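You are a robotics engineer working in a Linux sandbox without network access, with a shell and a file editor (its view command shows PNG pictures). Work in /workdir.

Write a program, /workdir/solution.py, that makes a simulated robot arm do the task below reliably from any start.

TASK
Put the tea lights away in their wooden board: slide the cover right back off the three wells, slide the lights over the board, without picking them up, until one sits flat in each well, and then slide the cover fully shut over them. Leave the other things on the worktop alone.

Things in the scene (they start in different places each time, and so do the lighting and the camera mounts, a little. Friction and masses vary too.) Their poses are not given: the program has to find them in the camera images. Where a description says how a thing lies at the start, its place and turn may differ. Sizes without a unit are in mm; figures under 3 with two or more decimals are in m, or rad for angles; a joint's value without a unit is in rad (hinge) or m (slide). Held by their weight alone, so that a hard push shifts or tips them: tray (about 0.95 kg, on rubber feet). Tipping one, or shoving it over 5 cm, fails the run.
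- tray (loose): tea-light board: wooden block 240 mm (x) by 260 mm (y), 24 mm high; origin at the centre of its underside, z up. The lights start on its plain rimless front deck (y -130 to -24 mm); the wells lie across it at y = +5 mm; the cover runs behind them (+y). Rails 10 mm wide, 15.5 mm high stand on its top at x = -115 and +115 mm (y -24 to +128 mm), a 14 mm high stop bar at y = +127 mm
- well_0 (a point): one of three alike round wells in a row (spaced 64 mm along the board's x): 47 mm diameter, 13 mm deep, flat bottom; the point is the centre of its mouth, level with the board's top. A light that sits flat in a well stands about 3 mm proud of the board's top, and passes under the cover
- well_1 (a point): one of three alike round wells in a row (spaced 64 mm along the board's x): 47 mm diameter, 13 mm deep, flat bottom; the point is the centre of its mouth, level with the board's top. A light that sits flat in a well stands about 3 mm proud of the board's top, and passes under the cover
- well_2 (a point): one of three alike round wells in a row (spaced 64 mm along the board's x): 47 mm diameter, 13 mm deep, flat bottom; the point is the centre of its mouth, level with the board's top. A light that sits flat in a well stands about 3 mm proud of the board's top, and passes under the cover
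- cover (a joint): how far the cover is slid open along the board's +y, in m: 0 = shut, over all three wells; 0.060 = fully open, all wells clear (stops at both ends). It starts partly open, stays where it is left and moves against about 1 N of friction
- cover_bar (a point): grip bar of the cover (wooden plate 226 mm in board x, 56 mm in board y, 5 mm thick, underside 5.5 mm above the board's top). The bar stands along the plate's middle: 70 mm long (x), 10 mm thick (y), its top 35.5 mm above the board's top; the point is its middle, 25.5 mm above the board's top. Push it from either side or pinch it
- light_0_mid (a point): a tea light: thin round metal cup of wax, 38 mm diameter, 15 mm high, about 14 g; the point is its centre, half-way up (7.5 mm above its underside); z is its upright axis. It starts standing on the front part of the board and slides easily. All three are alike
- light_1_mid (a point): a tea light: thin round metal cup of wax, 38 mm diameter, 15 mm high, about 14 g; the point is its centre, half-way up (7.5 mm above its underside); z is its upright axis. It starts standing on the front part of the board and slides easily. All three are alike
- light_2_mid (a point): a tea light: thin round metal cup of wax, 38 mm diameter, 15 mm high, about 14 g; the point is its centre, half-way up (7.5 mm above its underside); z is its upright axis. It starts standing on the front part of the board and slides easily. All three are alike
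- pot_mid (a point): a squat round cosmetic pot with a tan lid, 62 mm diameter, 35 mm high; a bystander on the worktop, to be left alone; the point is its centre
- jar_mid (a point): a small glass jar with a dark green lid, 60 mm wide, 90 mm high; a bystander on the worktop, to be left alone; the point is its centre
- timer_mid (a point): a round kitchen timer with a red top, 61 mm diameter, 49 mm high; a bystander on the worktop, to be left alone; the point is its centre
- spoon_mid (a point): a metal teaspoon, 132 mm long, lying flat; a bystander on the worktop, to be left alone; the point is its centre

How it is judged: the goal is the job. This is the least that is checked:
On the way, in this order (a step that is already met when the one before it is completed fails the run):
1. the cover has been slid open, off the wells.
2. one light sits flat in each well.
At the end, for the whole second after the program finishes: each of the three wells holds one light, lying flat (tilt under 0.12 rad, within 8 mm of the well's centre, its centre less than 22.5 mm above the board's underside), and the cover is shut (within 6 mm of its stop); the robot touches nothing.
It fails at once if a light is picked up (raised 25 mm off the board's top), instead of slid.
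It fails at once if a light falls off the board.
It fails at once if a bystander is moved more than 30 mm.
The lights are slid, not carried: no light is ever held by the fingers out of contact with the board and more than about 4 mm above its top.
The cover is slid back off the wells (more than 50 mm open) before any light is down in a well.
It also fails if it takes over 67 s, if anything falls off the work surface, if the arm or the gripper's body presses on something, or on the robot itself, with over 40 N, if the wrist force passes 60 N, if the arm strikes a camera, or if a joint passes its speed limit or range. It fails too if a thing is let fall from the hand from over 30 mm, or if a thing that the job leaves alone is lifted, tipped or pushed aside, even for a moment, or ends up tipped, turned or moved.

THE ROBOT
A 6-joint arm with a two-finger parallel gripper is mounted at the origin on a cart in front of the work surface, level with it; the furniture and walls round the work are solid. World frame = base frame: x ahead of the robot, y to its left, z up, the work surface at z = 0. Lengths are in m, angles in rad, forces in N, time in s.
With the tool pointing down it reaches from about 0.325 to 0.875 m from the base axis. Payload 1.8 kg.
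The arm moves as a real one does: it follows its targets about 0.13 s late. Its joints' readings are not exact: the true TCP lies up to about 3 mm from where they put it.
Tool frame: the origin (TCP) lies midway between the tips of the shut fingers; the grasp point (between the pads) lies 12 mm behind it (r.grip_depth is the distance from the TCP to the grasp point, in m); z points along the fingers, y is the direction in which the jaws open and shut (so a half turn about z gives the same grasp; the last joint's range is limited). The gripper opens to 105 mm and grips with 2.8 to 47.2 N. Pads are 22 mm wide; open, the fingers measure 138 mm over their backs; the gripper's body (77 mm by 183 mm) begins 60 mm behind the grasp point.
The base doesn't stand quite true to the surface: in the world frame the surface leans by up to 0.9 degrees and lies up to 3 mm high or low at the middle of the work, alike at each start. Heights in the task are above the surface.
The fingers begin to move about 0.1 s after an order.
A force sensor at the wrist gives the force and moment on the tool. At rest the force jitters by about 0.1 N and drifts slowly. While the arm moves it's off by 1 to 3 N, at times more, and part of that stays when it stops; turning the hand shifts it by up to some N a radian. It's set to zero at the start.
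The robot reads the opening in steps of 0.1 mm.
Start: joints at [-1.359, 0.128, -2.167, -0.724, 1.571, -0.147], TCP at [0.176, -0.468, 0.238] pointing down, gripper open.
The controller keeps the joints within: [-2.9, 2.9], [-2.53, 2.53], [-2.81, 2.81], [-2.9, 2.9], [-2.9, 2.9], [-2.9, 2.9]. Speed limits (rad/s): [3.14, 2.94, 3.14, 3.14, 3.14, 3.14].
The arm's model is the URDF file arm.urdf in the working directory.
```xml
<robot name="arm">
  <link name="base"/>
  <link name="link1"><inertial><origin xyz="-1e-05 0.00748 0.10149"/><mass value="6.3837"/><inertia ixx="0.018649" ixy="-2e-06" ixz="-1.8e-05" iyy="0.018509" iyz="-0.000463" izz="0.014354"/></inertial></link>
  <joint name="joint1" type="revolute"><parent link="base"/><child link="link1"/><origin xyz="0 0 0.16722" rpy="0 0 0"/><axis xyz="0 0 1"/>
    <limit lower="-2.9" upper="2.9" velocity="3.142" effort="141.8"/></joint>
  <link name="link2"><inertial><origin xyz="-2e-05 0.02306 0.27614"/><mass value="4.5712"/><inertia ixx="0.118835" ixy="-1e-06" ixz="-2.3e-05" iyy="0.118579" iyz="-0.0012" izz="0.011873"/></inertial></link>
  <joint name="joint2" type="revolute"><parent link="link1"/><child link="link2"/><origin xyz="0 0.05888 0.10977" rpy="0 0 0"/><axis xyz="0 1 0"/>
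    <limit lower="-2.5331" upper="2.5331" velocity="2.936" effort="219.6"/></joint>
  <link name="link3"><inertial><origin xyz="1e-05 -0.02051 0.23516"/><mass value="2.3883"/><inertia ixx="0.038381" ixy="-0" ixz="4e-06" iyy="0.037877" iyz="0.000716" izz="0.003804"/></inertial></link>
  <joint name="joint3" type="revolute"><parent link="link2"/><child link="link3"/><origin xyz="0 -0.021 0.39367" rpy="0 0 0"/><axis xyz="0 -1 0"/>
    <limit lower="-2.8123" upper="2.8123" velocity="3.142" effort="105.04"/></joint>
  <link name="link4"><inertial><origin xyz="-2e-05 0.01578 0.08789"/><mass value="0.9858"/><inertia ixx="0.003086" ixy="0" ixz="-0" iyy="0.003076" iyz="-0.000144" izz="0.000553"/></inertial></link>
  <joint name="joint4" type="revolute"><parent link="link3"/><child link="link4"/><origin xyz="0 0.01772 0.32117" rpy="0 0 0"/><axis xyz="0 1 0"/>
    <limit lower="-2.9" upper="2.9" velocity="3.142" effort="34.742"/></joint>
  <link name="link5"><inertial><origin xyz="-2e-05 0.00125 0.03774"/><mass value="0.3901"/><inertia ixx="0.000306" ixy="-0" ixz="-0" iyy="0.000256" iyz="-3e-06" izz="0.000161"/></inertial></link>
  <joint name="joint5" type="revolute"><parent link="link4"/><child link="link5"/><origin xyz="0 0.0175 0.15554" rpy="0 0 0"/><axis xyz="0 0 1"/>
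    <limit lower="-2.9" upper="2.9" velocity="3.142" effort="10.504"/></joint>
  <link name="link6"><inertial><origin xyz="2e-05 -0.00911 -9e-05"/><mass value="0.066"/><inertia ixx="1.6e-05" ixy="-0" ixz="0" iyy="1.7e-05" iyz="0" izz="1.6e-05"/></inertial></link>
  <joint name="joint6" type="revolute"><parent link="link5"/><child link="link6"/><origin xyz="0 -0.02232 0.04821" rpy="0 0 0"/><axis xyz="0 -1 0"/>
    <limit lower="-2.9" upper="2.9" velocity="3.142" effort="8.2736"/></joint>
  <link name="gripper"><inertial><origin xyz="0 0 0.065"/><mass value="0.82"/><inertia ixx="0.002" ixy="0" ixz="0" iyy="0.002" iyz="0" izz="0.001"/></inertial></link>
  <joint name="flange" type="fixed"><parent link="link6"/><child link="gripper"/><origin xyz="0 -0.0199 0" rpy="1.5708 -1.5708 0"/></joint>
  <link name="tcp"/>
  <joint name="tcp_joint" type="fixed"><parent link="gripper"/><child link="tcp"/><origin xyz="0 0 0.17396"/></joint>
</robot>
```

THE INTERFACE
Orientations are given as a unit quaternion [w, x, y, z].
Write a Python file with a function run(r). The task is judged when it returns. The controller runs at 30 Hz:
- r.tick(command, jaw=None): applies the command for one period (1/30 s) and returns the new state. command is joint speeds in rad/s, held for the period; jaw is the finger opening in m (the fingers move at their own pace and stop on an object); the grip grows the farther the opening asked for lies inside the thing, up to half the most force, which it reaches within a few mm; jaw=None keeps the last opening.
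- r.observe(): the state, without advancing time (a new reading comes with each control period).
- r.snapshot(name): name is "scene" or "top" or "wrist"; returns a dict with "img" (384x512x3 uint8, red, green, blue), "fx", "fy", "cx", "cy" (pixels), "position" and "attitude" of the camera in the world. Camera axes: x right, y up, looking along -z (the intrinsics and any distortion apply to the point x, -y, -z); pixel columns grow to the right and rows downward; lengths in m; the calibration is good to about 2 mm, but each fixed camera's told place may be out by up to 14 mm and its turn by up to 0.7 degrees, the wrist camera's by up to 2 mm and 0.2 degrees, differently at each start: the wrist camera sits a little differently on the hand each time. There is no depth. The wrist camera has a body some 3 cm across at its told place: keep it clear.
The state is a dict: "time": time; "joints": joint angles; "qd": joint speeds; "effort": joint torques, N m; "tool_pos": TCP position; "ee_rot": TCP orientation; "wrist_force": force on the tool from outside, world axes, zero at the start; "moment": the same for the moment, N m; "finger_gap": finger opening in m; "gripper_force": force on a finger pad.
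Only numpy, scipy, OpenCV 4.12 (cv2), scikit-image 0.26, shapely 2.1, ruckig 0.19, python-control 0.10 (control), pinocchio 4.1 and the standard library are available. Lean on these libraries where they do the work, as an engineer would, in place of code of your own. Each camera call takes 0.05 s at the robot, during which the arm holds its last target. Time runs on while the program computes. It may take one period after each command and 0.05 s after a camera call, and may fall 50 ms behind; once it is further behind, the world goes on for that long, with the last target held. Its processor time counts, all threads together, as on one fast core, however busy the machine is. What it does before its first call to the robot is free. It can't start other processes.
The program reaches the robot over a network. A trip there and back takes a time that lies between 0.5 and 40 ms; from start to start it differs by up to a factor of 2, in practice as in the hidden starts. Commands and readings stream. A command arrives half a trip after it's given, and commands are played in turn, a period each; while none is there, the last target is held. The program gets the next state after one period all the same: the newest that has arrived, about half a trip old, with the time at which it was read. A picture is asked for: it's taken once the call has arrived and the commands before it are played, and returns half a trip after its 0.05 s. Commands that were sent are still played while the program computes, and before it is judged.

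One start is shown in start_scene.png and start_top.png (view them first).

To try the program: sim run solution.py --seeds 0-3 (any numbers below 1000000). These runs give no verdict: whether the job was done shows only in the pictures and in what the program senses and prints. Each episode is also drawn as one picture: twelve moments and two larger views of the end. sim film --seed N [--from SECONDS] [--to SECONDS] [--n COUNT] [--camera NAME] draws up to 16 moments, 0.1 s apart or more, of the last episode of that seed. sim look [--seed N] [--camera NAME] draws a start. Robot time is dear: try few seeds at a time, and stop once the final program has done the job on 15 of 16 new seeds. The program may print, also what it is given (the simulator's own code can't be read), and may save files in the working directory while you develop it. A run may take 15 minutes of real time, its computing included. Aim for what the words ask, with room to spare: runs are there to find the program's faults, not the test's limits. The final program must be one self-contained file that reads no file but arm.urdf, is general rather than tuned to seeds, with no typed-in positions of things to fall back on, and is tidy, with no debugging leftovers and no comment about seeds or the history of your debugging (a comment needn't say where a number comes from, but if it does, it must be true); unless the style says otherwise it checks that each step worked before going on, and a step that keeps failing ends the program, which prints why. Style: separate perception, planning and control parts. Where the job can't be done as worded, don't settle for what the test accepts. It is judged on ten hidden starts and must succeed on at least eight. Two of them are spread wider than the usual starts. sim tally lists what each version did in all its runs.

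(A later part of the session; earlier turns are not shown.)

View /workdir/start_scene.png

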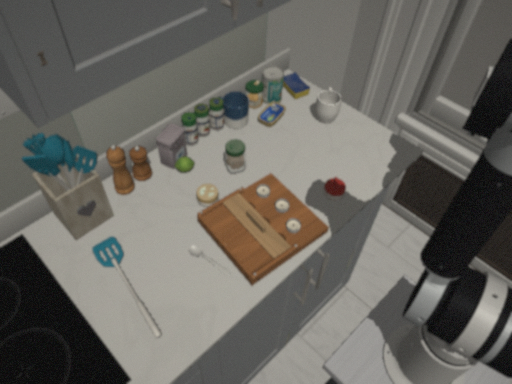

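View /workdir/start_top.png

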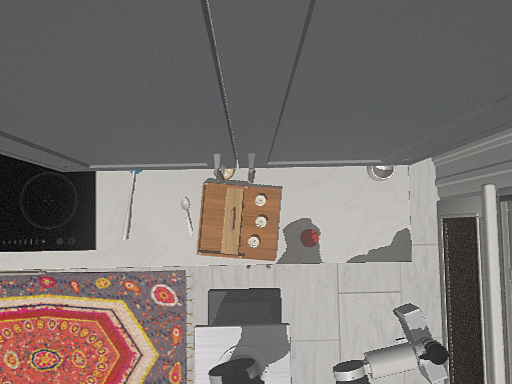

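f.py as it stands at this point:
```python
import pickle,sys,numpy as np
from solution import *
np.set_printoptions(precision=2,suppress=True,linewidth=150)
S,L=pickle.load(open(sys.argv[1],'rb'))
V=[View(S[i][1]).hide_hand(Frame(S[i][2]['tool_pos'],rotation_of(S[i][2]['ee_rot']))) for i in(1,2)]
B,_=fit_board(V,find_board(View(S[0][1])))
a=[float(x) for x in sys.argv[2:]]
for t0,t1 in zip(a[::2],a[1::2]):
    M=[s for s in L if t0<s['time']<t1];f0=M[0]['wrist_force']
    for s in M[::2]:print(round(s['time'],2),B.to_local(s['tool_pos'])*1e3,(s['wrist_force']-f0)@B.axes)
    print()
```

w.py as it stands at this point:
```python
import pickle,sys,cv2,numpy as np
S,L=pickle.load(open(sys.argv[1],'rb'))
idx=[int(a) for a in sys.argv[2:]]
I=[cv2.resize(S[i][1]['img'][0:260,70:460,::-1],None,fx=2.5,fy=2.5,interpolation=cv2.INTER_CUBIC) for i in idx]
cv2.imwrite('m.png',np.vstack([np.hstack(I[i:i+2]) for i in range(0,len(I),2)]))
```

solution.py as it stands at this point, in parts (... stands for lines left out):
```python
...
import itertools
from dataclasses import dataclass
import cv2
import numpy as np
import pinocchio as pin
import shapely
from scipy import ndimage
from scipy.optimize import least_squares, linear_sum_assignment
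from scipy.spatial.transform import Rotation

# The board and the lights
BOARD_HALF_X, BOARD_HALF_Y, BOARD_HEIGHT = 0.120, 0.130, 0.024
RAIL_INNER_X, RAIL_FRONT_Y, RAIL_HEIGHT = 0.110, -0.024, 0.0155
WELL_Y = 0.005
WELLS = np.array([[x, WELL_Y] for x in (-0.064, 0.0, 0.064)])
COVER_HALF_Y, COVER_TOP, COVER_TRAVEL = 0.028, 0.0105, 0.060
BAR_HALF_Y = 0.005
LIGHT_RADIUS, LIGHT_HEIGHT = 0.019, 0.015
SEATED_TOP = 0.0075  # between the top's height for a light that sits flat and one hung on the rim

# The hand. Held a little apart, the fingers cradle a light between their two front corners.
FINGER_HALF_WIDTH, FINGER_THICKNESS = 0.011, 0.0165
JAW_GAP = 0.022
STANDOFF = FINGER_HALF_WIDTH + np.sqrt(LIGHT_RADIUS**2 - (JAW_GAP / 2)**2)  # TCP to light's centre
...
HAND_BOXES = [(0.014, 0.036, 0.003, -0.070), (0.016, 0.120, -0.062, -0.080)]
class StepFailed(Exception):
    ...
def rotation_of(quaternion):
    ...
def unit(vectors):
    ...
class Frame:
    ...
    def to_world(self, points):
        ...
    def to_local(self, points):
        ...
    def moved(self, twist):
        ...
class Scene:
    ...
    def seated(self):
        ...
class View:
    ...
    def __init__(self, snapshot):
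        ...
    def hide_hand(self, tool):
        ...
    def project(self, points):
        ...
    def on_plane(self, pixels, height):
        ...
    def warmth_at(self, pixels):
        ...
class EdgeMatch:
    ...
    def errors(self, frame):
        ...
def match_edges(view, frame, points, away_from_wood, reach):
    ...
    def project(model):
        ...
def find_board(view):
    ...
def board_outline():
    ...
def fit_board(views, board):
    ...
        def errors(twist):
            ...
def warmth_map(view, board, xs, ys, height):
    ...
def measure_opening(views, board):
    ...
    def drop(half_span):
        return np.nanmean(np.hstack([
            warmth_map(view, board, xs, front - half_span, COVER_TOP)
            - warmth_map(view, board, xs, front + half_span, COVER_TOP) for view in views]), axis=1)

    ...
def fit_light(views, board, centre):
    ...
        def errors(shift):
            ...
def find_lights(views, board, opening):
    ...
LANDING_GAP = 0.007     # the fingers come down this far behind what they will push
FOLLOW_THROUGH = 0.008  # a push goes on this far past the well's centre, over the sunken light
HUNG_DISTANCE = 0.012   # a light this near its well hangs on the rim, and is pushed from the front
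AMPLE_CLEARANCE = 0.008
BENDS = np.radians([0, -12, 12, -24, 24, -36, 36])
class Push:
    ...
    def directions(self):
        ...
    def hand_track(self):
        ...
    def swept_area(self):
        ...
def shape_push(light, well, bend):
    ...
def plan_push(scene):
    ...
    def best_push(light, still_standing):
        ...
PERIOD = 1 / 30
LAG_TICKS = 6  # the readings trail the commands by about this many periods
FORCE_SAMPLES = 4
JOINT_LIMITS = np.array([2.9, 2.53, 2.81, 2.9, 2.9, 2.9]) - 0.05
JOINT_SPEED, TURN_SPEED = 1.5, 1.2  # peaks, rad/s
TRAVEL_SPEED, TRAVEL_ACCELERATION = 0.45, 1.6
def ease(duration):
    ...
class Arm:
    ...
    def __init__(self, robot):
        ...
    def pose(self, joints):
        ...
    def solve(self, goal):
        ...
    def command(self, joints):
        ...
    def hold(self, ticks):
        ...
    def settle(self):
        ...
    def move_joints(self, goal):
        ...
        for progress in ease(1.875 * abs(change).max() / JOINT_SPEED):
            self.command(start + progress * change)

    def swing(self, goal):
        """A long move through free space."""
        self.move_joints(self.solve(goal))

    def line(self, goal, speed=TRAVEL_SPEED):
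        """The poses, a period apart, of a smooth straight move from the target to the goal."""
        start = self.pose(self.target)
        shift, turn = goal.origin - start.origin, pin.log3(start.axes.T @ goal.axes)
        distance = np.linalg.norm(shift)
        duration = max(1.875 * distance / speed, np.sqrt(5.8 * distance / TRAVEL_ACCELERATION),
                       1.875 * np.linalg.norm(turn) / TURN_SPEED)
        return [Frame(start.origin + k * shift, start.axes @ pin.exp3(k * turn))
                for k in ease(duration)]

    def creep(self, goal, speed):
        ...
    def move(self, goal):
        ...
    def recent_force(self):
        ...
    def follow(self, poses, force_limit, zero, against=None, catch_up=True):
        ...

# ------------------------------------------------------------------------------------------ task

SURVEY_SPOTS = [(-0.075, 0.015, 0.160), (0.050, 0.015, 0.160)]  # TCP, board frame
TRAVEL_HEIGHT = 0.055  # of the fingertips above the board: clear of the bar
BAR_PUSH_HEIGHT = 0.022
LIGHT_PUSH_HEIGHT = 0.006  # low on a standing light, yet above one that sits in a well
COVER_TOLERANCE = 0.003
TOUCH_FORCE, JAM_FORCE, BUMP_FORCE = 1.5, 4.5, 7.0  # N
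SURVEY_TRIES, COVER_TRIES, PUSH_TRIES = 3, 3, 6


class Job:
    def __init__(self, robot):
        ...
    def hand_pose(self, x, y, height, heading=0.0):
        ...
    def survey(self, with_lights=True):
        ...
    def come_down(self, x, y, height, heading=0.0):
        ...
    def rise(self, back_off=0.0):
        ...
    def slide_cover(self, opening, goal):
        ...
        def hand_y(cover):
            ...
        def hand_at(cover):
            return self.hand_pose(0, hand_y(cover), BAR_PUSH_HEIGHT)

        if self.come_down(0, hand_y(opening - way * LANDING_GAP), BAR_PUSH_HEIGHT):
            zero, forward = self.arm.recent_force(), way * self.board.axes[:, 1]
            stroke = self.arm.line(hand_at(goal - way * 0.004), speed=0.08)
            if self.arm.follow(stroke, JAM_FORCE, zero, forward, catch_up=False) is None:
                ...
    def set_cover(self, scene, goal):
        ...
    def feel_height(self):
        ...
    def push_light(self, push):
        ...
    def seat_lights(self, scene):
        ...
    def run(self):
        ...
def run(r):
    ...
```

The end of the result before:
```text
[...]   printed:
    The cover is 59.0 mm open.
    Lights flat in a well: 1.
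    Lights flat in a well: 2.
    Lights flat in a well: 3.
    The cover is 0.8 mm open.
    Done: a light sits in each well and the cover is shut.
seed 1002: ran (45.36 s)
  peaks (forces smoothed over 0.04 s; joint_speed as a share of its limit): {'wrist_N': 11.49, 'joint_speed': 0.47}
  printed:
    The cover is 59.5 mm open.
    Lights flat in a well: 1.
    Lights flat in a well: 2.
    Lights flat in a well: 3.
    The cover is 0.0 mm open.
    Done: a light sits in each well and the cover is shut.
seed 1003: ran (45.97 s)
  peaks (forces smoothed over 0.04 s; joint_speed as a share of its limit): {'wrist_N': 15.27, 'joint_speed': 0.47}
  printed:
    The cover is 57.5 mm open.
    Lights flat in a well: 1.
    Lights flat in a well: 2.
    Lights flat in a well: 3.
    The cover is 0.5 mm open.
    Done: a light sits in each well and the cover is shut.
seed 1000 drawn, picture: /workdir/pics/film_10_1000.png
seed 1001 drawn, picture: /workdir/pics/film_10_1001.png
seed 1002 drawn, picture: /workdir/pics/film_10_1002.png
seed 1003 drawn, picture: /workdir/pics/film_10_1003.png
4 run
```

```bash
cd /workdir; cat solution.py dev_tail.py > dev.py; sim run dev.py --seeds 1003 | tee o.txt; f=$(grep -o 'd/e_.*' o.txt); python f.py $f 5.2 7.8; python w.py $f 3 4 11 12
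```

View /workdir/m.png

```text
seed 1003: ran (46.13 s, 0.1 s of it while the program computed)
  peaks (forces smoothed over 0.04 s; joint_speed as a share of its limit): {'wrist_N': 15.27, 'joint_speed': 0.47}
  printed:
    coarse [486.8 -95.8  24. ] 3.4
    t=3.5 n2 B [496.5 -94.   20.1] yaw 5.11 tilt [ 0.5 -0.6] open 24.3 []
       follow lim 4.5 t=6.0 fmax 3.0 z 21.1..22.5 None
       follow lim 2.4 t=6.6 fmax 4.5 z 22.6..22.7 [ 0.8 47.3 22.7]
    t=9.5 n2 B [496.4 -93.   20.2] yaw 5.13 tilt [ 0.5 -0.6] open 57.5 [-58.4 -84.5  16.3   3.6 -85.   16.6  84.  -97.1  17.1]
    The cover is 57.5 mm open.
       follow lim 1.5 t=12.6 fmax 12.9 z 1.3..6.2 [0.9 4.6 1.4]
       push [-58.4 -84.5] [-64.   5.] [3.6 3.6]
       follow lim 4.5 t=18.0 fmax 1.4 z 4.8..8.3 None
    t=20.8 n2 B [496.5 -93.7  20.2] yaw 5.14 tilt [ 0.5 -0.6] open 58.3 [-64.8   3.9   4.7   3.5 -84.4  16.8  84.1 -96.4  16.9]
    Lights flat in a well: 1.
       push [ 84.1 -96.4] [64.  5.] [11.2 11.2]
       follow lim 4.5 t=26.2 fmax 1.1 z 4.8..7.7 None
    t=29.4 n2 B [496.4 -92.9  20.2] yaw 5.13 tilt [ 0.5 -0.6] open 57.0 [-64.8   3.    4.7   3.5 -85.3  16.8  63.3   5.3   4.2]
    Lights flat in a well: 2.
       push [  3.5 -85.3] [0. 5.] [2.2 2.2]
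       follow lim 4.5 t=34.6 fmax 1.3 z 5.0..7.7 None
    t=37.7 n2 B [496.5 -93.6  20.2] yaw 5.15 tilt [ 0.5 -0.6] open 57.5 [-64.8   3.8   4.9   0.    3.9   4.5  63.4   6.2   4.2]
    Lights flat in a well: 3.
       follow lim 4.5 t=40.8 fmax 4.3 z 22.6..24.7 None
       follow lim 2.8 t=41.8 fmax 7.2 z 22.7..22.8 [ 0.8 19.6 24.1]
    t=44.7 n2 B [496.5 -94.   20.2] yaw 5.16 tilt [ 0.5 -0.6] open 0.8 []
    The cover is 0.8 mm open.
    Done: a light sits in each well and the cover is shut.
    d/e_157145.pkl43460
seed 1003 drawn, picture: /workdir/pics/film_11_1003.png
1 run
5.23 [ 0.89  5.94 22.21] [0. 0. 0.]
5.3 [ 0.82  5.97 22.21] [ 0.07 -0.2  -0.24]
5.37 [ 0.14  6.27 21.9 ] [ 0.27 -0.19 -0.54]
5.43 [-0.41  6.51 21.74] [ 0.15 -0.22 -0.23]
5.5 [-0.85  7.47 21.61] [ 0.26 -0.93 -0.43]
5.57 [-0.96 10.93 21.36] [-0.4  -0.78 -1.04]
5.63 [-0.79 15.97 21.15] [-0.97 -1.87  0.28]
5.7 [-0.66 21.85 21.11] [-0.68 -1.53 -0.12]
5.77 [-0.47 27.81 21.33] [ 0.09 -1.59 -1.24]
5.83 [-0.07 33.2  21.78] [-0.85 -0.68 -1.67]
5.9 [ 0.27 37.68 22.16] [-0.26 -0.8  -1.03]
5.97 [ 0.54 41.22 22.4 ] [-0.45 -0.66 -1.6 ]
6.03 [ 0.67 43.43 22.53] [-0.43 -1.29 -1.  ]
6.1 [ 0.74 44.51 22.59] [-0.32 -1.13 -1.2 ]
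6.17 [ 0.76 44.9  22.6 ] [-0.59 -1.03 -1.03]
6.23 [ 0.75 45.15 22.61] [-0.39 -1.3  -1.23]
6.3 [ 0.75 45.48 22.62] [-0.1  -1.17 -1.45]
6.37 [ 0.75 45.89 22.64] [ 0.04 -1.12 -1.45]
6.43 [ 0.76 46.36 22.65] [-0.09 -1.3  -1.76]
6.5 [ 0.77 46.83 22.67] [-0.17 -1.34 -1.64]
6.57 [ 0.76 47.27 22.68] [-0.42 -2.93 -2.  ]
6.63 [ 0.78 47.56 22.69] [-0.16 -3.91 -2.34]
6.7 [ 0.79 47.73 22.71] [-0.66 -3.19 -2.75]
6.77 [ 0.81 47.71 22.77] [-0.76 -3.17 -3.22]
6.83 [ 0.83 47.72 22.81] [-0.77 -3.28 -2.88]
6.9 [ 0.87 47.71 22.89] [ 0.01 -3.03 -3.41]
6.97 [ 1.58 47.57 24.83] [-0.34  0.11 -1.04]
7.03 [ 0.81 47.41 28.89] [-0.81  0.83 -1.73]
7.1 [ 0.77 46.97 37.58] [-0.93 -0.17 -1.5 ]
7.17 [ 1.82 46.49 48.48] [-0.43 -0.03 -0.28]
7.23 [ 2.86 46.04 56.59] [-0.22 -0.17  0.11]
7.3 [ 2.18 45.74 58.74] [-0.36  0.11 -1.09]
7.37 [ 1.41 45.02 58.31] [-0.88 -0.44 -1.81]
7.43 [ 2.86 43.33 61.27] [-0.61 -0.25 -1.32]
7.5 [ 7.78 40.19 70.99] [-2.61 -0.05 -0.76]
7.57 [16.08 35.56 87.52] [-0.77 -0.65 -0.41]
7.63 [ 26.1   30.17 108.07] [-0.02 -1.51 -1.03]
7.7 [ 35.68  24.96 128.56] [0.39 0.22 0.59]
7.77 [ 43.23  20.78 145.25] [ 1.32 -0.54  1.31]
```

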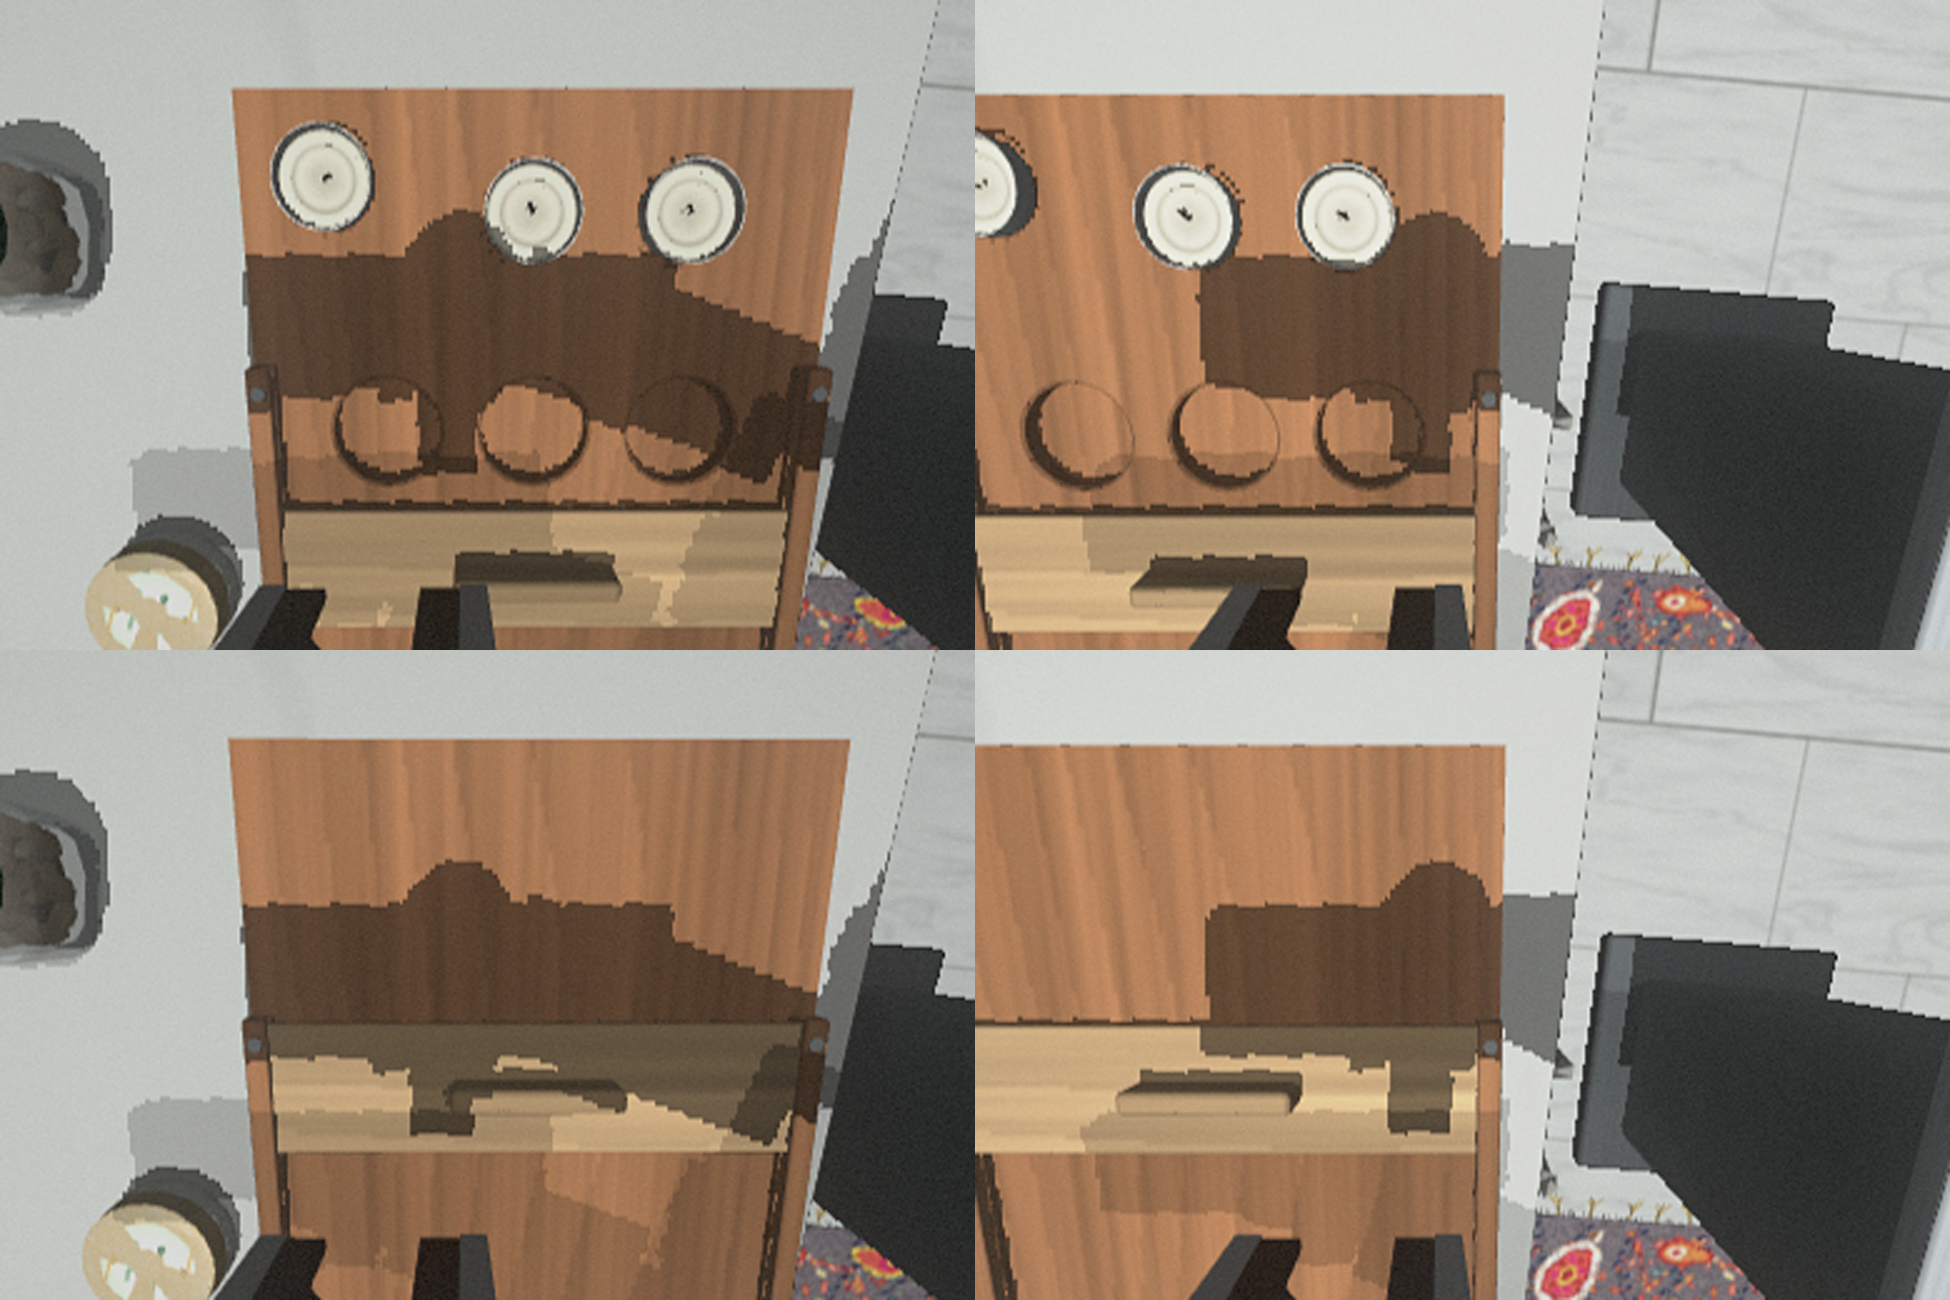

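```bash
cd /workdir; python f.py d/e_157145.pkl43460 39.2 41.0 | cut -c1-70; sed -i 's/COVER_HALF_Y, COVER_TOP, COVER_TRAVEL = 0.028, 0.0105, 0.060/COVER_HALF_Y, COVER_MID_Z, COVER_TRAVEL = 0.028, 0.008, 0.060/; s/COVER_TOP/COVER_MID_Z/g; s/COVER_TOLERANCE = 0.003/COVER_TOLERANCE = 0.0035/' solution.py
python - <<'E'
s=open('solution.py').read()
a='''        return np.nanmean(np.hstack([
            warmth_map(view, board, xs, front - half_span, COVER_MID_Z)
            - warmth_map(view, board, xs, front + half_span, COVER_MID_Z) for view in views]), axis=1)
'''
assert a in s
s=s.replace(a,'''        drops = [warmth_map(view, board, xs, front - half_span, COVER_MID_Z)
                 - warmth_map(view, board, xs, front + half_span, COVER_MID_Z) for view in views]
        return np.nanmean(np.hstack(drops), axis=1)
''')
open('solution.py','w').write(s)
E
awk 'length>100' solution.py
```

```text
39.23 [-0.76 85.3  23.26] [0. 0. 0.]
39.29 [ 0.34 85.28 23.93] [-0.17 -0.18  0.23]
39.36 [ 0.63 85.38 24.07] [-0.23 -0.33 -0.03]
39.42 [ 0.65 85.49 24.06] [-0.09 -0.69  0.21]
39.49 [ 0.66 85.58 24.07] [-0.07 -0.37  0.14]
39.56 [ 0.67 85.6  24.07] [-0.08 -0.84  0.39]
39.62 [ 0.67 85.61 24.06] [-0.28 -0.54  0.37]
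39.69 [ 0.68 85.61 24.07] [-0.39 -0.33  0.41]
39.76 [ 0.67 85.62 24.07] [-0.29 -0.57  0.51]
39.83 [ 1.25 85.36 24.35] [-0.26  0.25  0.77]
39.89 [ 1.83 83.35 24.72] [0.09 0.69 0.3 ]
39.96 [ 2.11 79.66 25.08] [-0.08  3.73 -0.91]
40.02 [ 2.2  74.99 25.41] [-0.64  1.58 -1.27]
40.09 [ 2.47 69.57 25.91] [-0.45  1.38 -0.36]
40.16 [ 2.41 63.98 25.96] [ 0.64  1.69 -0.78]
40.23 [ 2.31 58.29 26.01] [ 0.14  0.36 -1.29]
40.29 [ 2.2  52.7  26.07] [ 0.47  0.92 -0.74]
40.36 [ 2.14 47.33 25.94] [0.29 0.77 1.52]
40.42 [ 1.83 42.43 25.46] [0.19 1.45 2.03]
40.49 [ 1.44 38.03 24.93] [0.92 1.09 0.79]
40.56 [ 1.19 34.22 24.59] [0.92 0.99 1.14]
40.62 [ 1.05 31.1  24.39] [0.63 0.86 1.31]
40.69 [ 0.97 28.67 24.29] [0.34 0.44 1.57]
40.76 [ 0.9  26.84 24.25] [0.86 0.62 0.98]
40.83 [ 0.87 25.79 24.22] [0.63 0.98 0.46]
40.89 [ 0.82 25.31 24.18] [0.65 0.77 0.9 ]
40.96 [ 0.78 25.11 24.14] [0.44 0.86 0.82]
```

```bash
cd /workdir; python - <<'E'
s=open('solution.py').read()
a='''            stroke = self.arm.line(hand_at(goal - way * 0.004), speed=0.08)
'''
assert a in s
s=s.replace(a,'''            to_bar = self.arm.creep(hand_at(opening + way * 0.002), 0.025)
            stroke = to_bar + self.arm.line(hand_at(goal - way * 0.004), 0.08, start=to_bar[-1])
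''')
a='''    def line(self, goal, speed=TRAVEL_SPEED):
        """The poses, a period apart, of a smooth straight move from the target to the goal."""
        start = self.pose(self.target)
'''
assert a in s
s=s.replace(a,'''    def line(self, goal, speed=TRAVEL_SPEED, start=None):
        """The poses, a period apart, of a smooth straight move; by default from the target."""
        start = start or self.pose(self.target)
''')
open('solution.py','w').write(s)
E
awk 'length>100' solution.py; sim run solution.py --seeds 2000-2003 | grep -v drawn | tr -s ' \n' ' ' | sed 's/seed /\nseed /g'
```

```text

seed 2000: ran (45.73 s) peaks (forces smoothed over 0.04 s; joint_speed as a share of its limit): {'wrist_N': 12.19, 'joint_speed': 0.47} printed: The cover is 59.3 mm open. Lights flat in a well: 1. Lights flat in a well: 2. Lights flat in a well: 3. The cover is 0.0 mm open. Done: a light sits in each well and the cover is shut. 
seed 2001: ran (46.08 s) peaks (forces smoothed over 0.04 s; joint_speed as a share of its limit): {'wrist_N': 16.23, 'joint_speed': 0.46} printed: The cover is 60.3 mm open. Lights flat in a well: 1. Lights flat in a well: 2. Lights flat in a well: 3. The cover is 0.3 mm open. Done: a light sits in each well and the cover is shut. 
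seed 2002: ran (46.25 s) peaks (forces smoothed over 0.04 s; joint_speed as a share of its limit): {'wrist_N': 11.77, 'joint_speed': 0.47} printed: The cover is 60.5 mm open. Lights flat in a well: 1. Lights flat in a well: 2. Lights flat in a well: 3. The cover is 0.5 mm open. Done: a light sits in each well and the cover is shut. 
seed 2003: ran (44.86 s) peaks (forces smoothed over 0.04 s; joint_speed as a share of its limit): {'wrist_N': 12.49, 'joint_speed': 0.47} printed: The cover is 60.8 mm open. Lights flat in a well: 1. Lights flat in a well: 2. Lights flat in a well: 3. The cover is 0.5 mm open. Done: a light sits in each well and the cover is shut. 4 run
```

```bash
cd /workdir; for r in 2004-2009 2010-2015; do sim run solution.py --seeds $r | grep -v drawn | tr -s ' \n' ' ' | sed 's/seed /\nseed /g; s/(forces[^)]*)//g; s/Lights flat in a well://g'; done; echo; sim tally; python - <<'E'
import cv2,numpy as np,glob
T=[]
for s in range(2000,2016):
    im=cv2.imread(glob.glob(f'pics/film_*_{s}.png')[0])
    c=lambda x,y:cv2.resize(im[y+55:y+195,x+75:x+225],None,fx=1.6,fy=1.6,interpolation=cv2.INTER_CUBIC)
    T.append(np.hstack([c(0,0),c(900,450),cv2.resize(im[675:,:600],(298,224))]))
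cv2.imwrite('m.png',np.vstack([np.hstack(T[i:i+2]) for i in range(0,16,2)]))
E
```

View /workdir/m.png

```text

seed 2004: ran (45.78 s) peaks : {'wrist_N': 11.9, 'joint_speed': 0.47} printed: The cover is 60.5 mm open.  1.  2.  3. The cover is 0.0 mm open. Done: a light sits in each well and the cover is shut. 
seed 2005: ran (8.8 s) peaks : {'wrist_N': 1.52, 'joint_speed': 0.46} printed: Stopped: the board's outline cannot be made out. 
seed 2006: ran (46.86 s) peaks : {'wrist_N': 14.67, 'joint_speed': 0.47} printed: The cover is 60.3 mm open.  1.  2.  3. The cover is 1.0 mm open. Done: a light sits in each well and the cover is shut. 
seed 2007: ran (46.26 s) peaks : {'wrist_N': 10.64, 'joint_speed': 0.46} printed: The cover is 60.0 mm open.  1.  2.  3. The cover is 0.3 mm open. Done: a light sits in each well and the cover is shut. 
seed 2008: ran (47.35 s) peaks : {'wrist_N': 10.91, 'joint_speed': 0.47} printed: The cover is 60.3 mm open.  1.  2.  3. The cover is 0.3 mm open. Done: a light sits in each well and the cover is shut. 
seed 2009: ran (47.1 s) peaks : {'wrist_N': 10.71, 'joint_speed': 0.47} printed: The cover is 60.5 mm open.  1.  2.  3. The cover is 0.5 mm open. Done: a light sits in each well and the cover is shut. 6 run 
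seed 2010: ran (45.67 s) peaks : {'wrist_N': 14.19, 'joint_speed': 0.47} printed: The cover is 60.5 mm open.  1.  2.  3. The cover is 0.3 mm open. Done: a light sits in each well and the cover is shut. 
seed 2011: ran (46.03 s) peaks : {'wrist_N': 12.38, 'joint_speed': 0.47} printed: The cover is 61.3 mm open.  1.  2.  3. The cover is 1.0 mm open. Done: a light sits in each well and the cover is shut. 
seed 2012: ran (45.53 s) peaks : {'wrist_N': 12.88, 'joint_speed': 0.47} printed: The cover is 60.5 mm open.  1.  2.  3. The cover is 0.5 mm open. Done: a light sits in each well and the cover is shut. 
seed 2013: ran (45.01 s) peaks : {'wrist_N': 11.11, 'joint_speed': 0.46} printed: The cover is 60.3 mm open.  1.  2.  3. The cover is 1.0 mm open. Done: a light sits in each well and the cover is shut. 
seed 2014: ran (45.69 s) peaks : {'wrist_N': 12.72, 'joint_speed': 0.47} printed: The cover is 60.5 mm open.  1.  2.  3. The cover is 0.0 mm open. Done: a light sits in each well and the cover is shut. 
seed 2015: ran (46.38 s) peaks : {'wrist_N': 15.71, 'joint_speed': 0.46} printed: The cover is 60.5 mm open.  1.  2.  3. The cover is 0.5 mm open. Done: a light sits in each well and the cover is shut. 6 run 
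version 1, probe.py: 1 runs, on seeds 0; peak wrist force 0 N, highest fall 0 mm, largest shift of a thing to be left alone 0 mm
version 2, base.py: 1 runs, on seeds 0; peak wrist force 24 N, highest fall 0 mm, largest shift of a thing to be left alone 0 mm
version 3, dev.py: 1 runs, on seeds 0; peak wrist force 15 N, highest fall 2 mm, largest shift of a thing to be left alone 0 mm
version 4, dev.py: 2 runs, on seeds 1,45; peak wrist force 21 N, highest fall 2 mm, largest shift of a thing to be left alone 0 mm
version 5, dev.py: 1 runs, on seeds 76; peak wrist force 14 N, highest fall 2 mm, largest shift of a thing to be left alone 0 mm
version 6, solution.py: 4 runs, on seeds 1000-1003; peak wrist force 15 N, highest fall 2 mm, largest shift of a thing to be left alone 0 mm
version 7, dev.py: 1 runs, on seeds 1003; peak wrist force 15 N, highest fall 2 mm, largest shift of a thing to be left alone 0 mm
version 8, solution.py as it stands: 16 runs, on seeds 2000-2015; peak wrist force 16 N, highest fall 2 mm, largest shift of a thing to be left alone 0 mm
```

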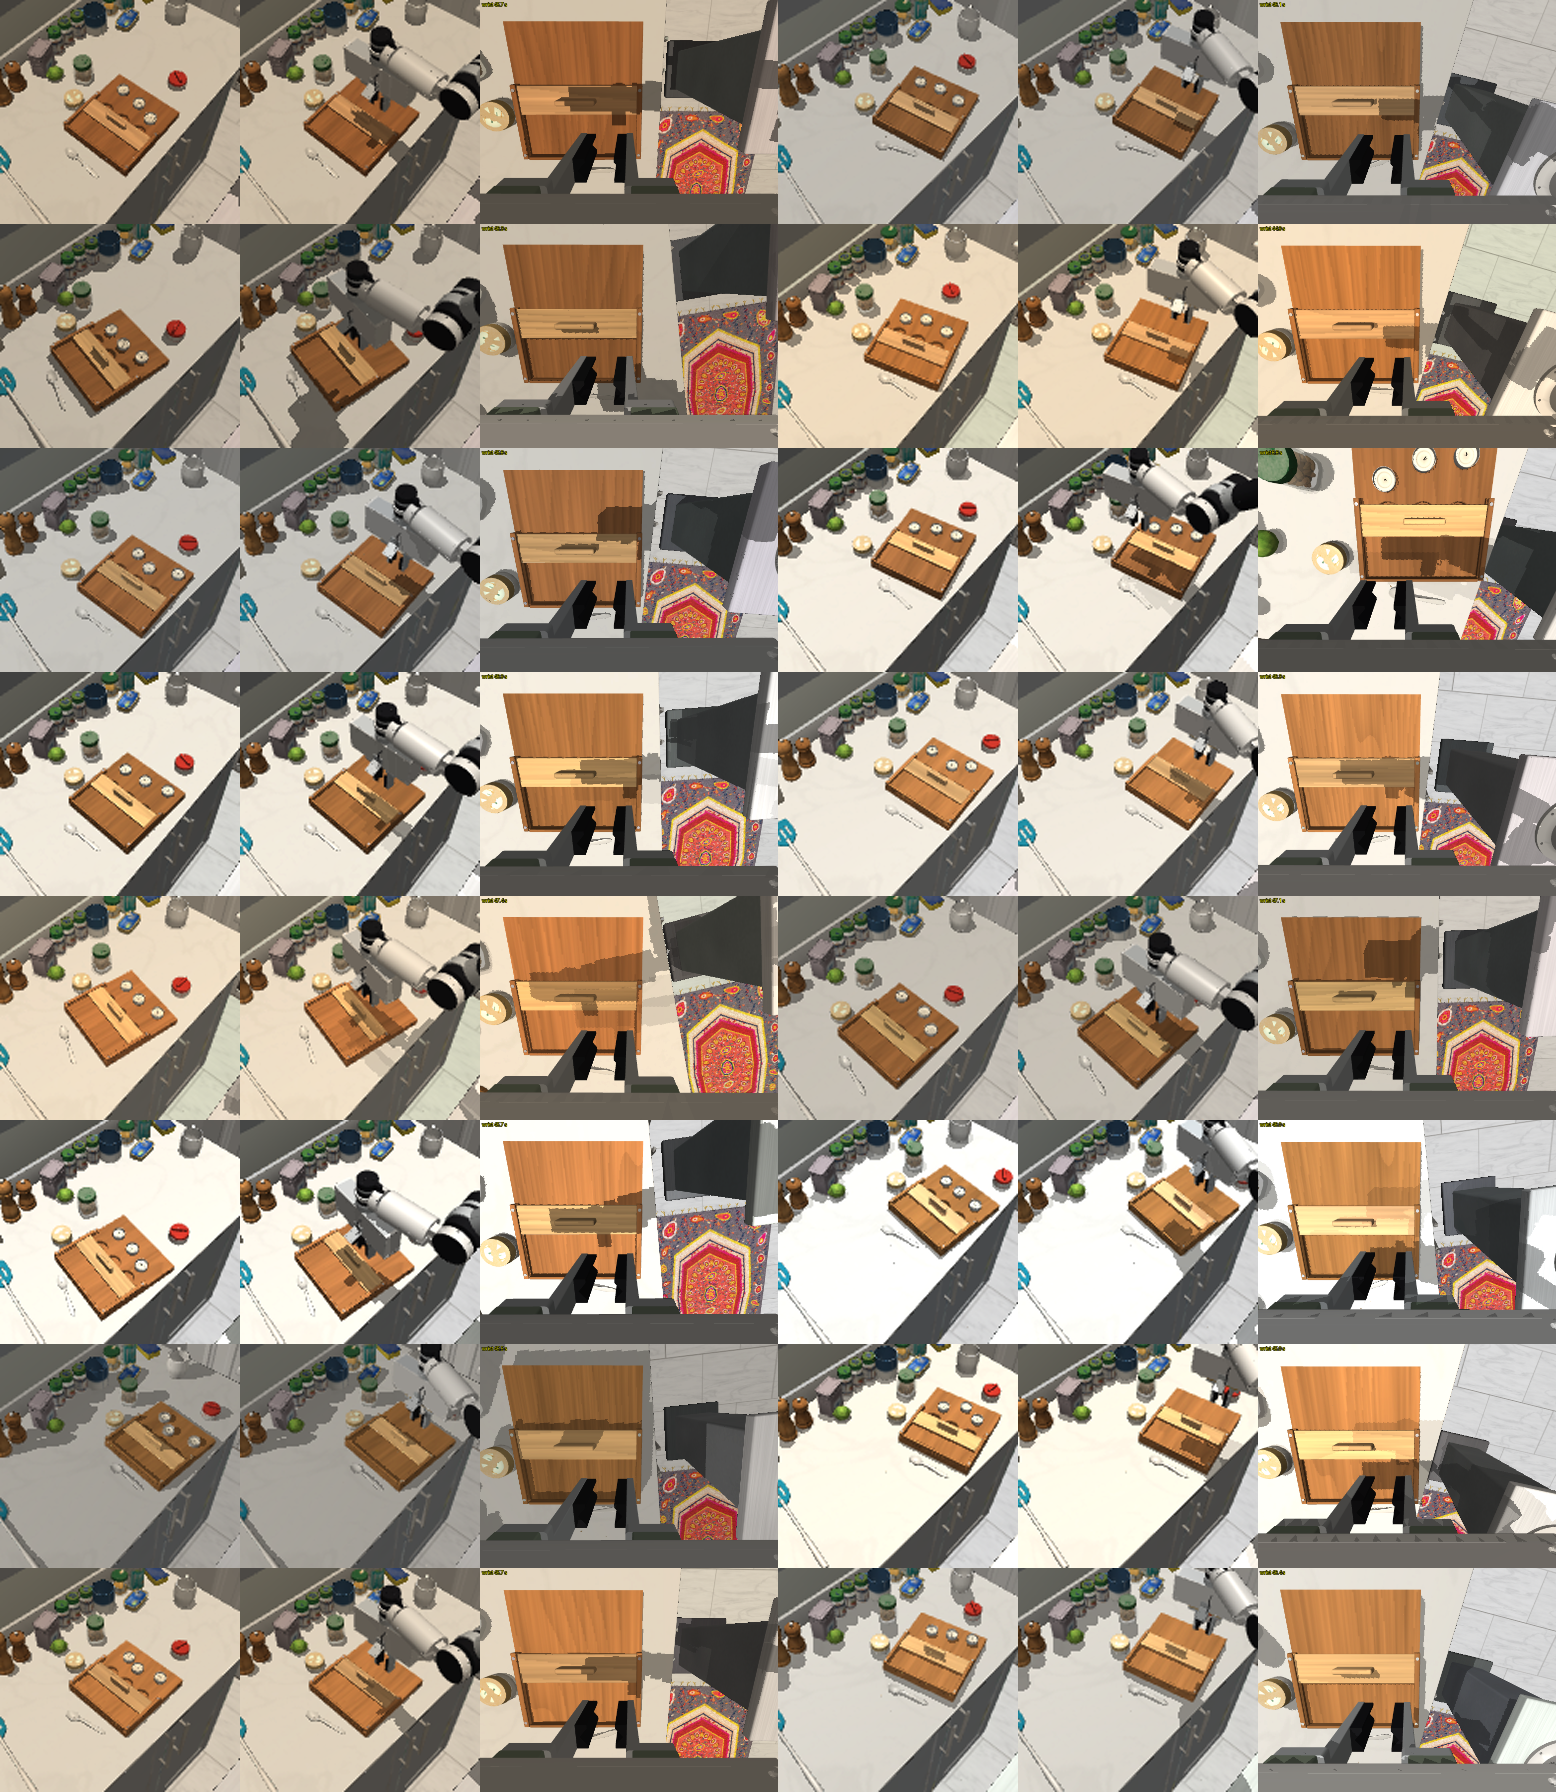

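```bash
cd /workdir; sim film --seed 2005 --from 2.4 --to 7.6 --n 12 --camera wrist; f=$(sim look --seed 2005 | awk '{print $2}'); python - $f <<'E'
from solution import *
import pickle,sys
p=pickle.load(open('d/p0.pkl','rb'))['scene'];im=cv2.imread(sys.argv[1]);v=View({**p,'img':im[...,::-1]});b=find_board(v);print(b)
P=v.project(b.to_world([[-.12,-.13,0],[.12,-.13,0],[.12,.13,0],[-.12,.13,0]]))
big=cv2.resize(im,None,fx=4,fy=4,interpolation=cv2.INTER_CUBIC);cv2.polylines(big,[(P*4+1.5).astype(np.int32)],True,(0,255,0));cv2.imwrite('m.png',big[500:1250,650:1500])
E
```

View /workdir/m.png

```bash
cd /workdir; cp $(ls -t pics/part_2005* | head -1) m2.png
```

View /workdir/m2.png

```text
picture: /workdir/pics/part_1_2005.png
Frame(origin=array([ 0.49051026, -0.09103908,  0.024     ]), axes=array([[ 0.98378643, -0.17934396,  0.        ],
       [ 0.17934396,  0.98378643,  0.        ],
       [ 0.        ,  0.        ,  1.        ]]))
```

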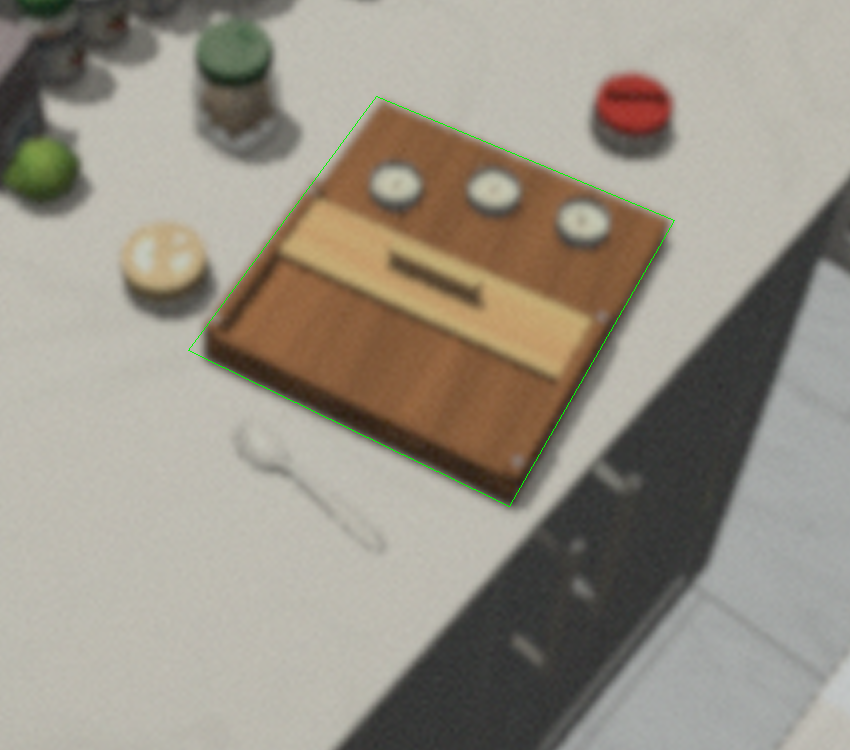

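```text
ls: cannot access 'pics/part_2005*': No such file or directory
cp: missing destination file operand after 'm2.png'
Try 'cp --help' for more information.
```

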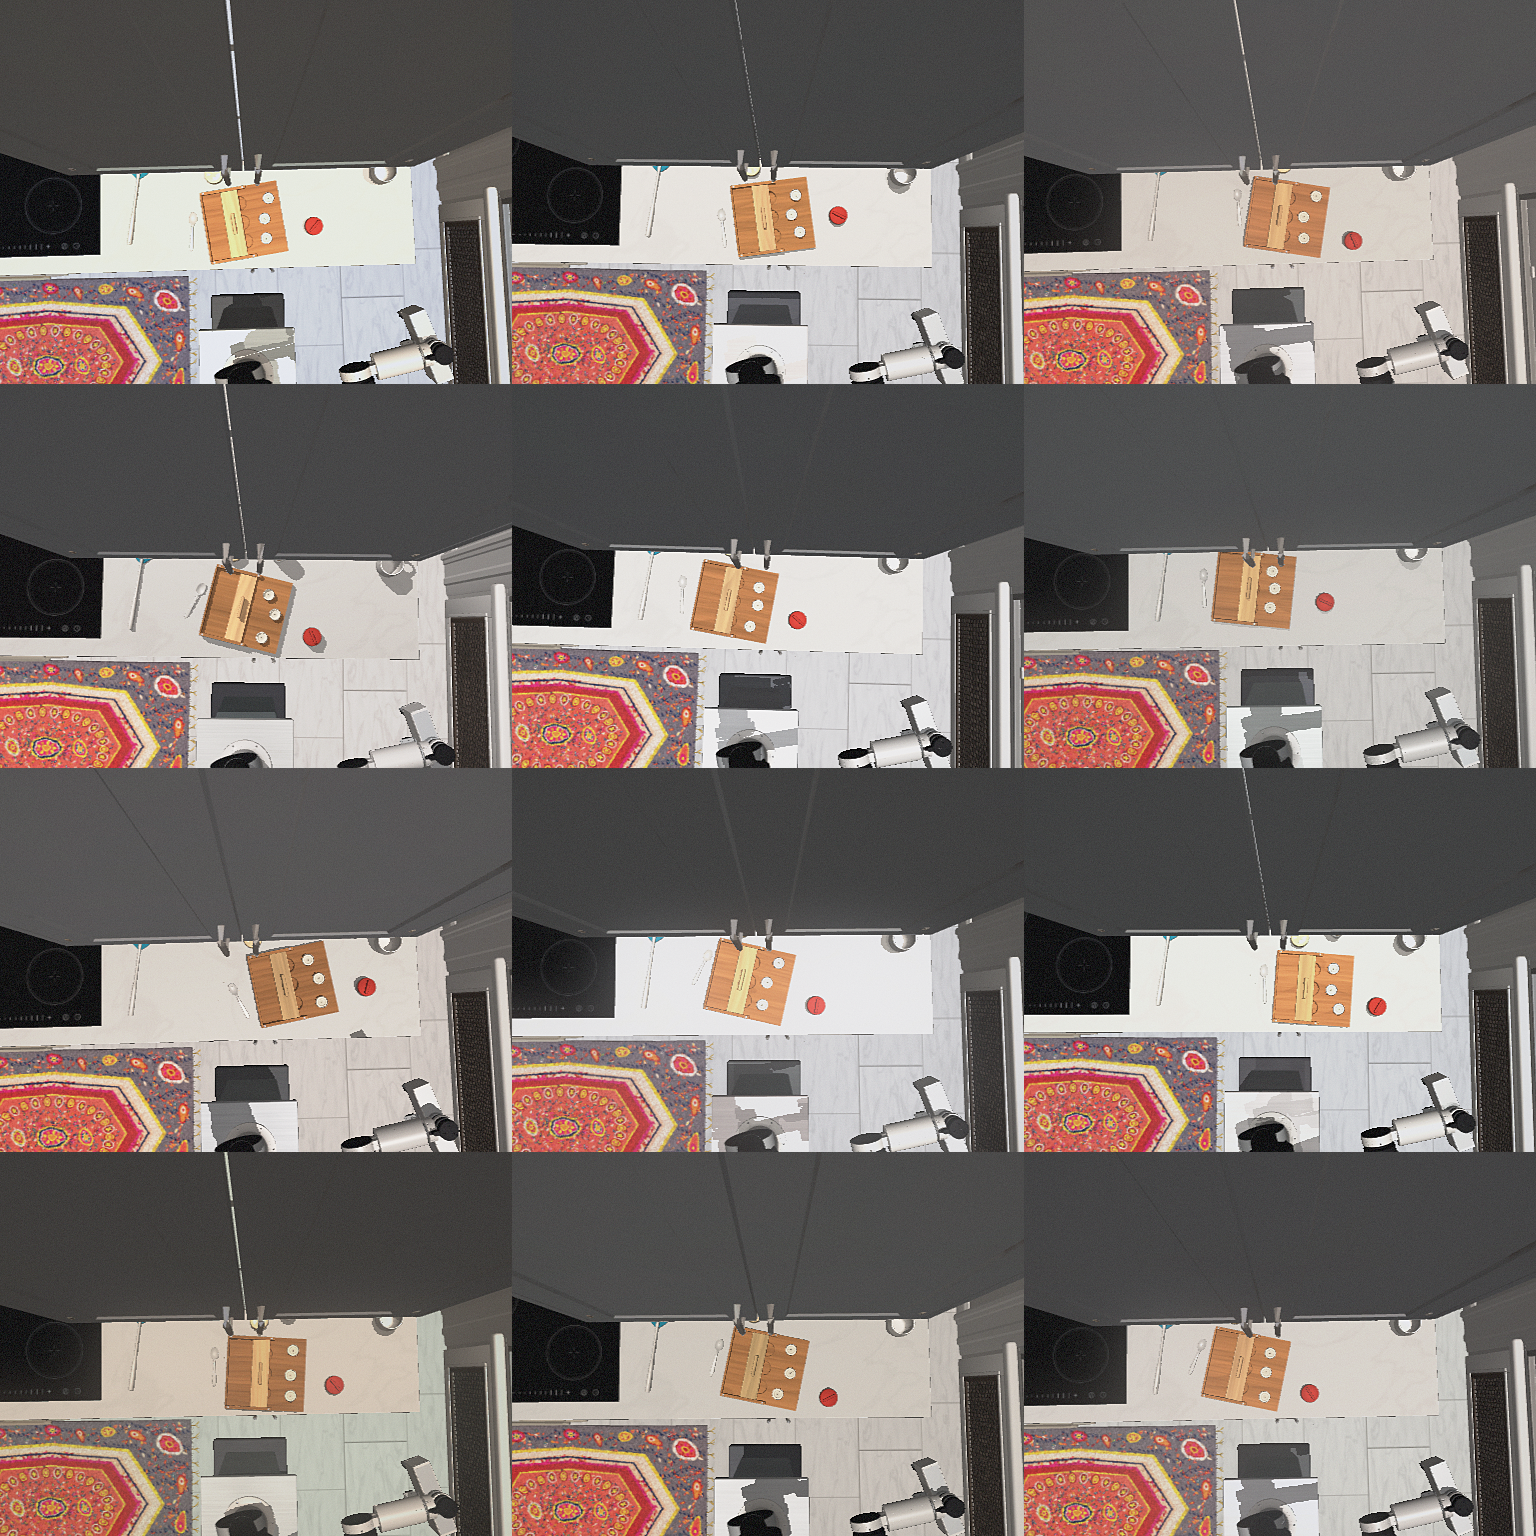

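View /workdir/pics/part_1_2005.png

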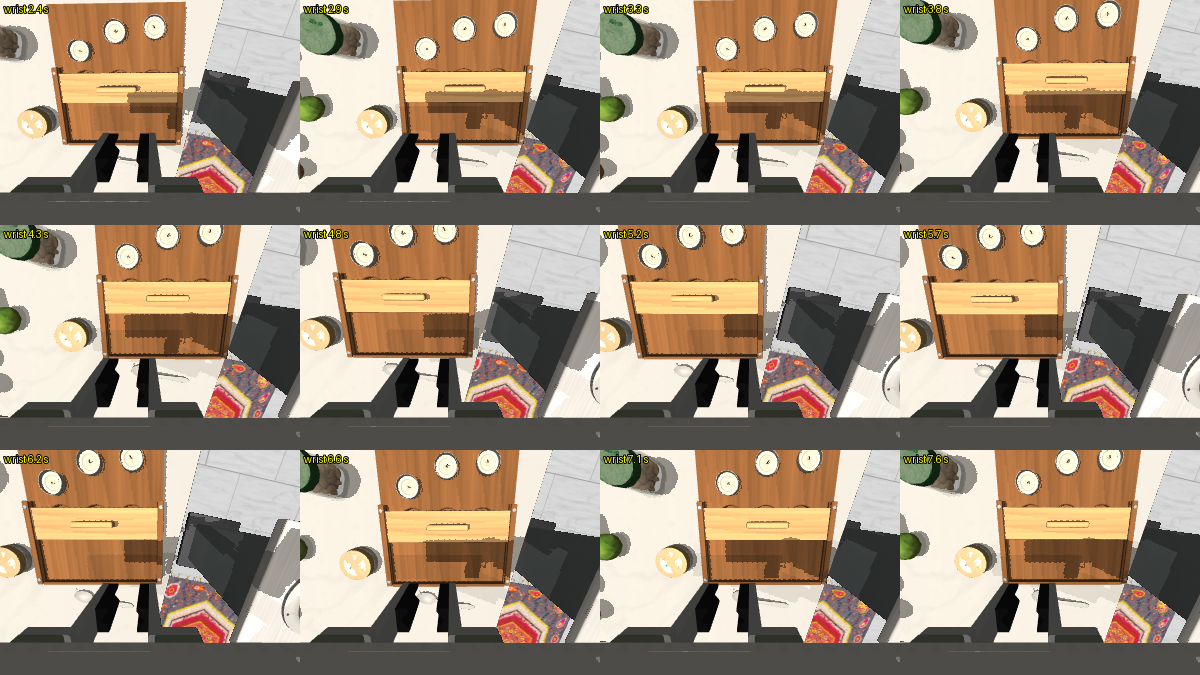

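```bash
cd /workdir; rm -rf d looks __pycache__ base.py c.py cab_tail.py dev.py dev_tail.py f.py g.py m.png m2.png o.txt probe.py st.py t.py t2.py tilt_tail.py v.py w.py; ls; grep -n -i -E 'seed|debug|pickle|open\(' solution.py; wc -l solution.py; sim tally | tail -1
```

```text
arm.urdf
pics
solution.py
start_scene.png
start_top.png
626 solution.py
version 8, solution.py as it stands: 16 runs, on seeds 2000-2015; peak wrist force 16 N, highest fall 2 mm, largest shift of a thing to be left alone 0 mm
```

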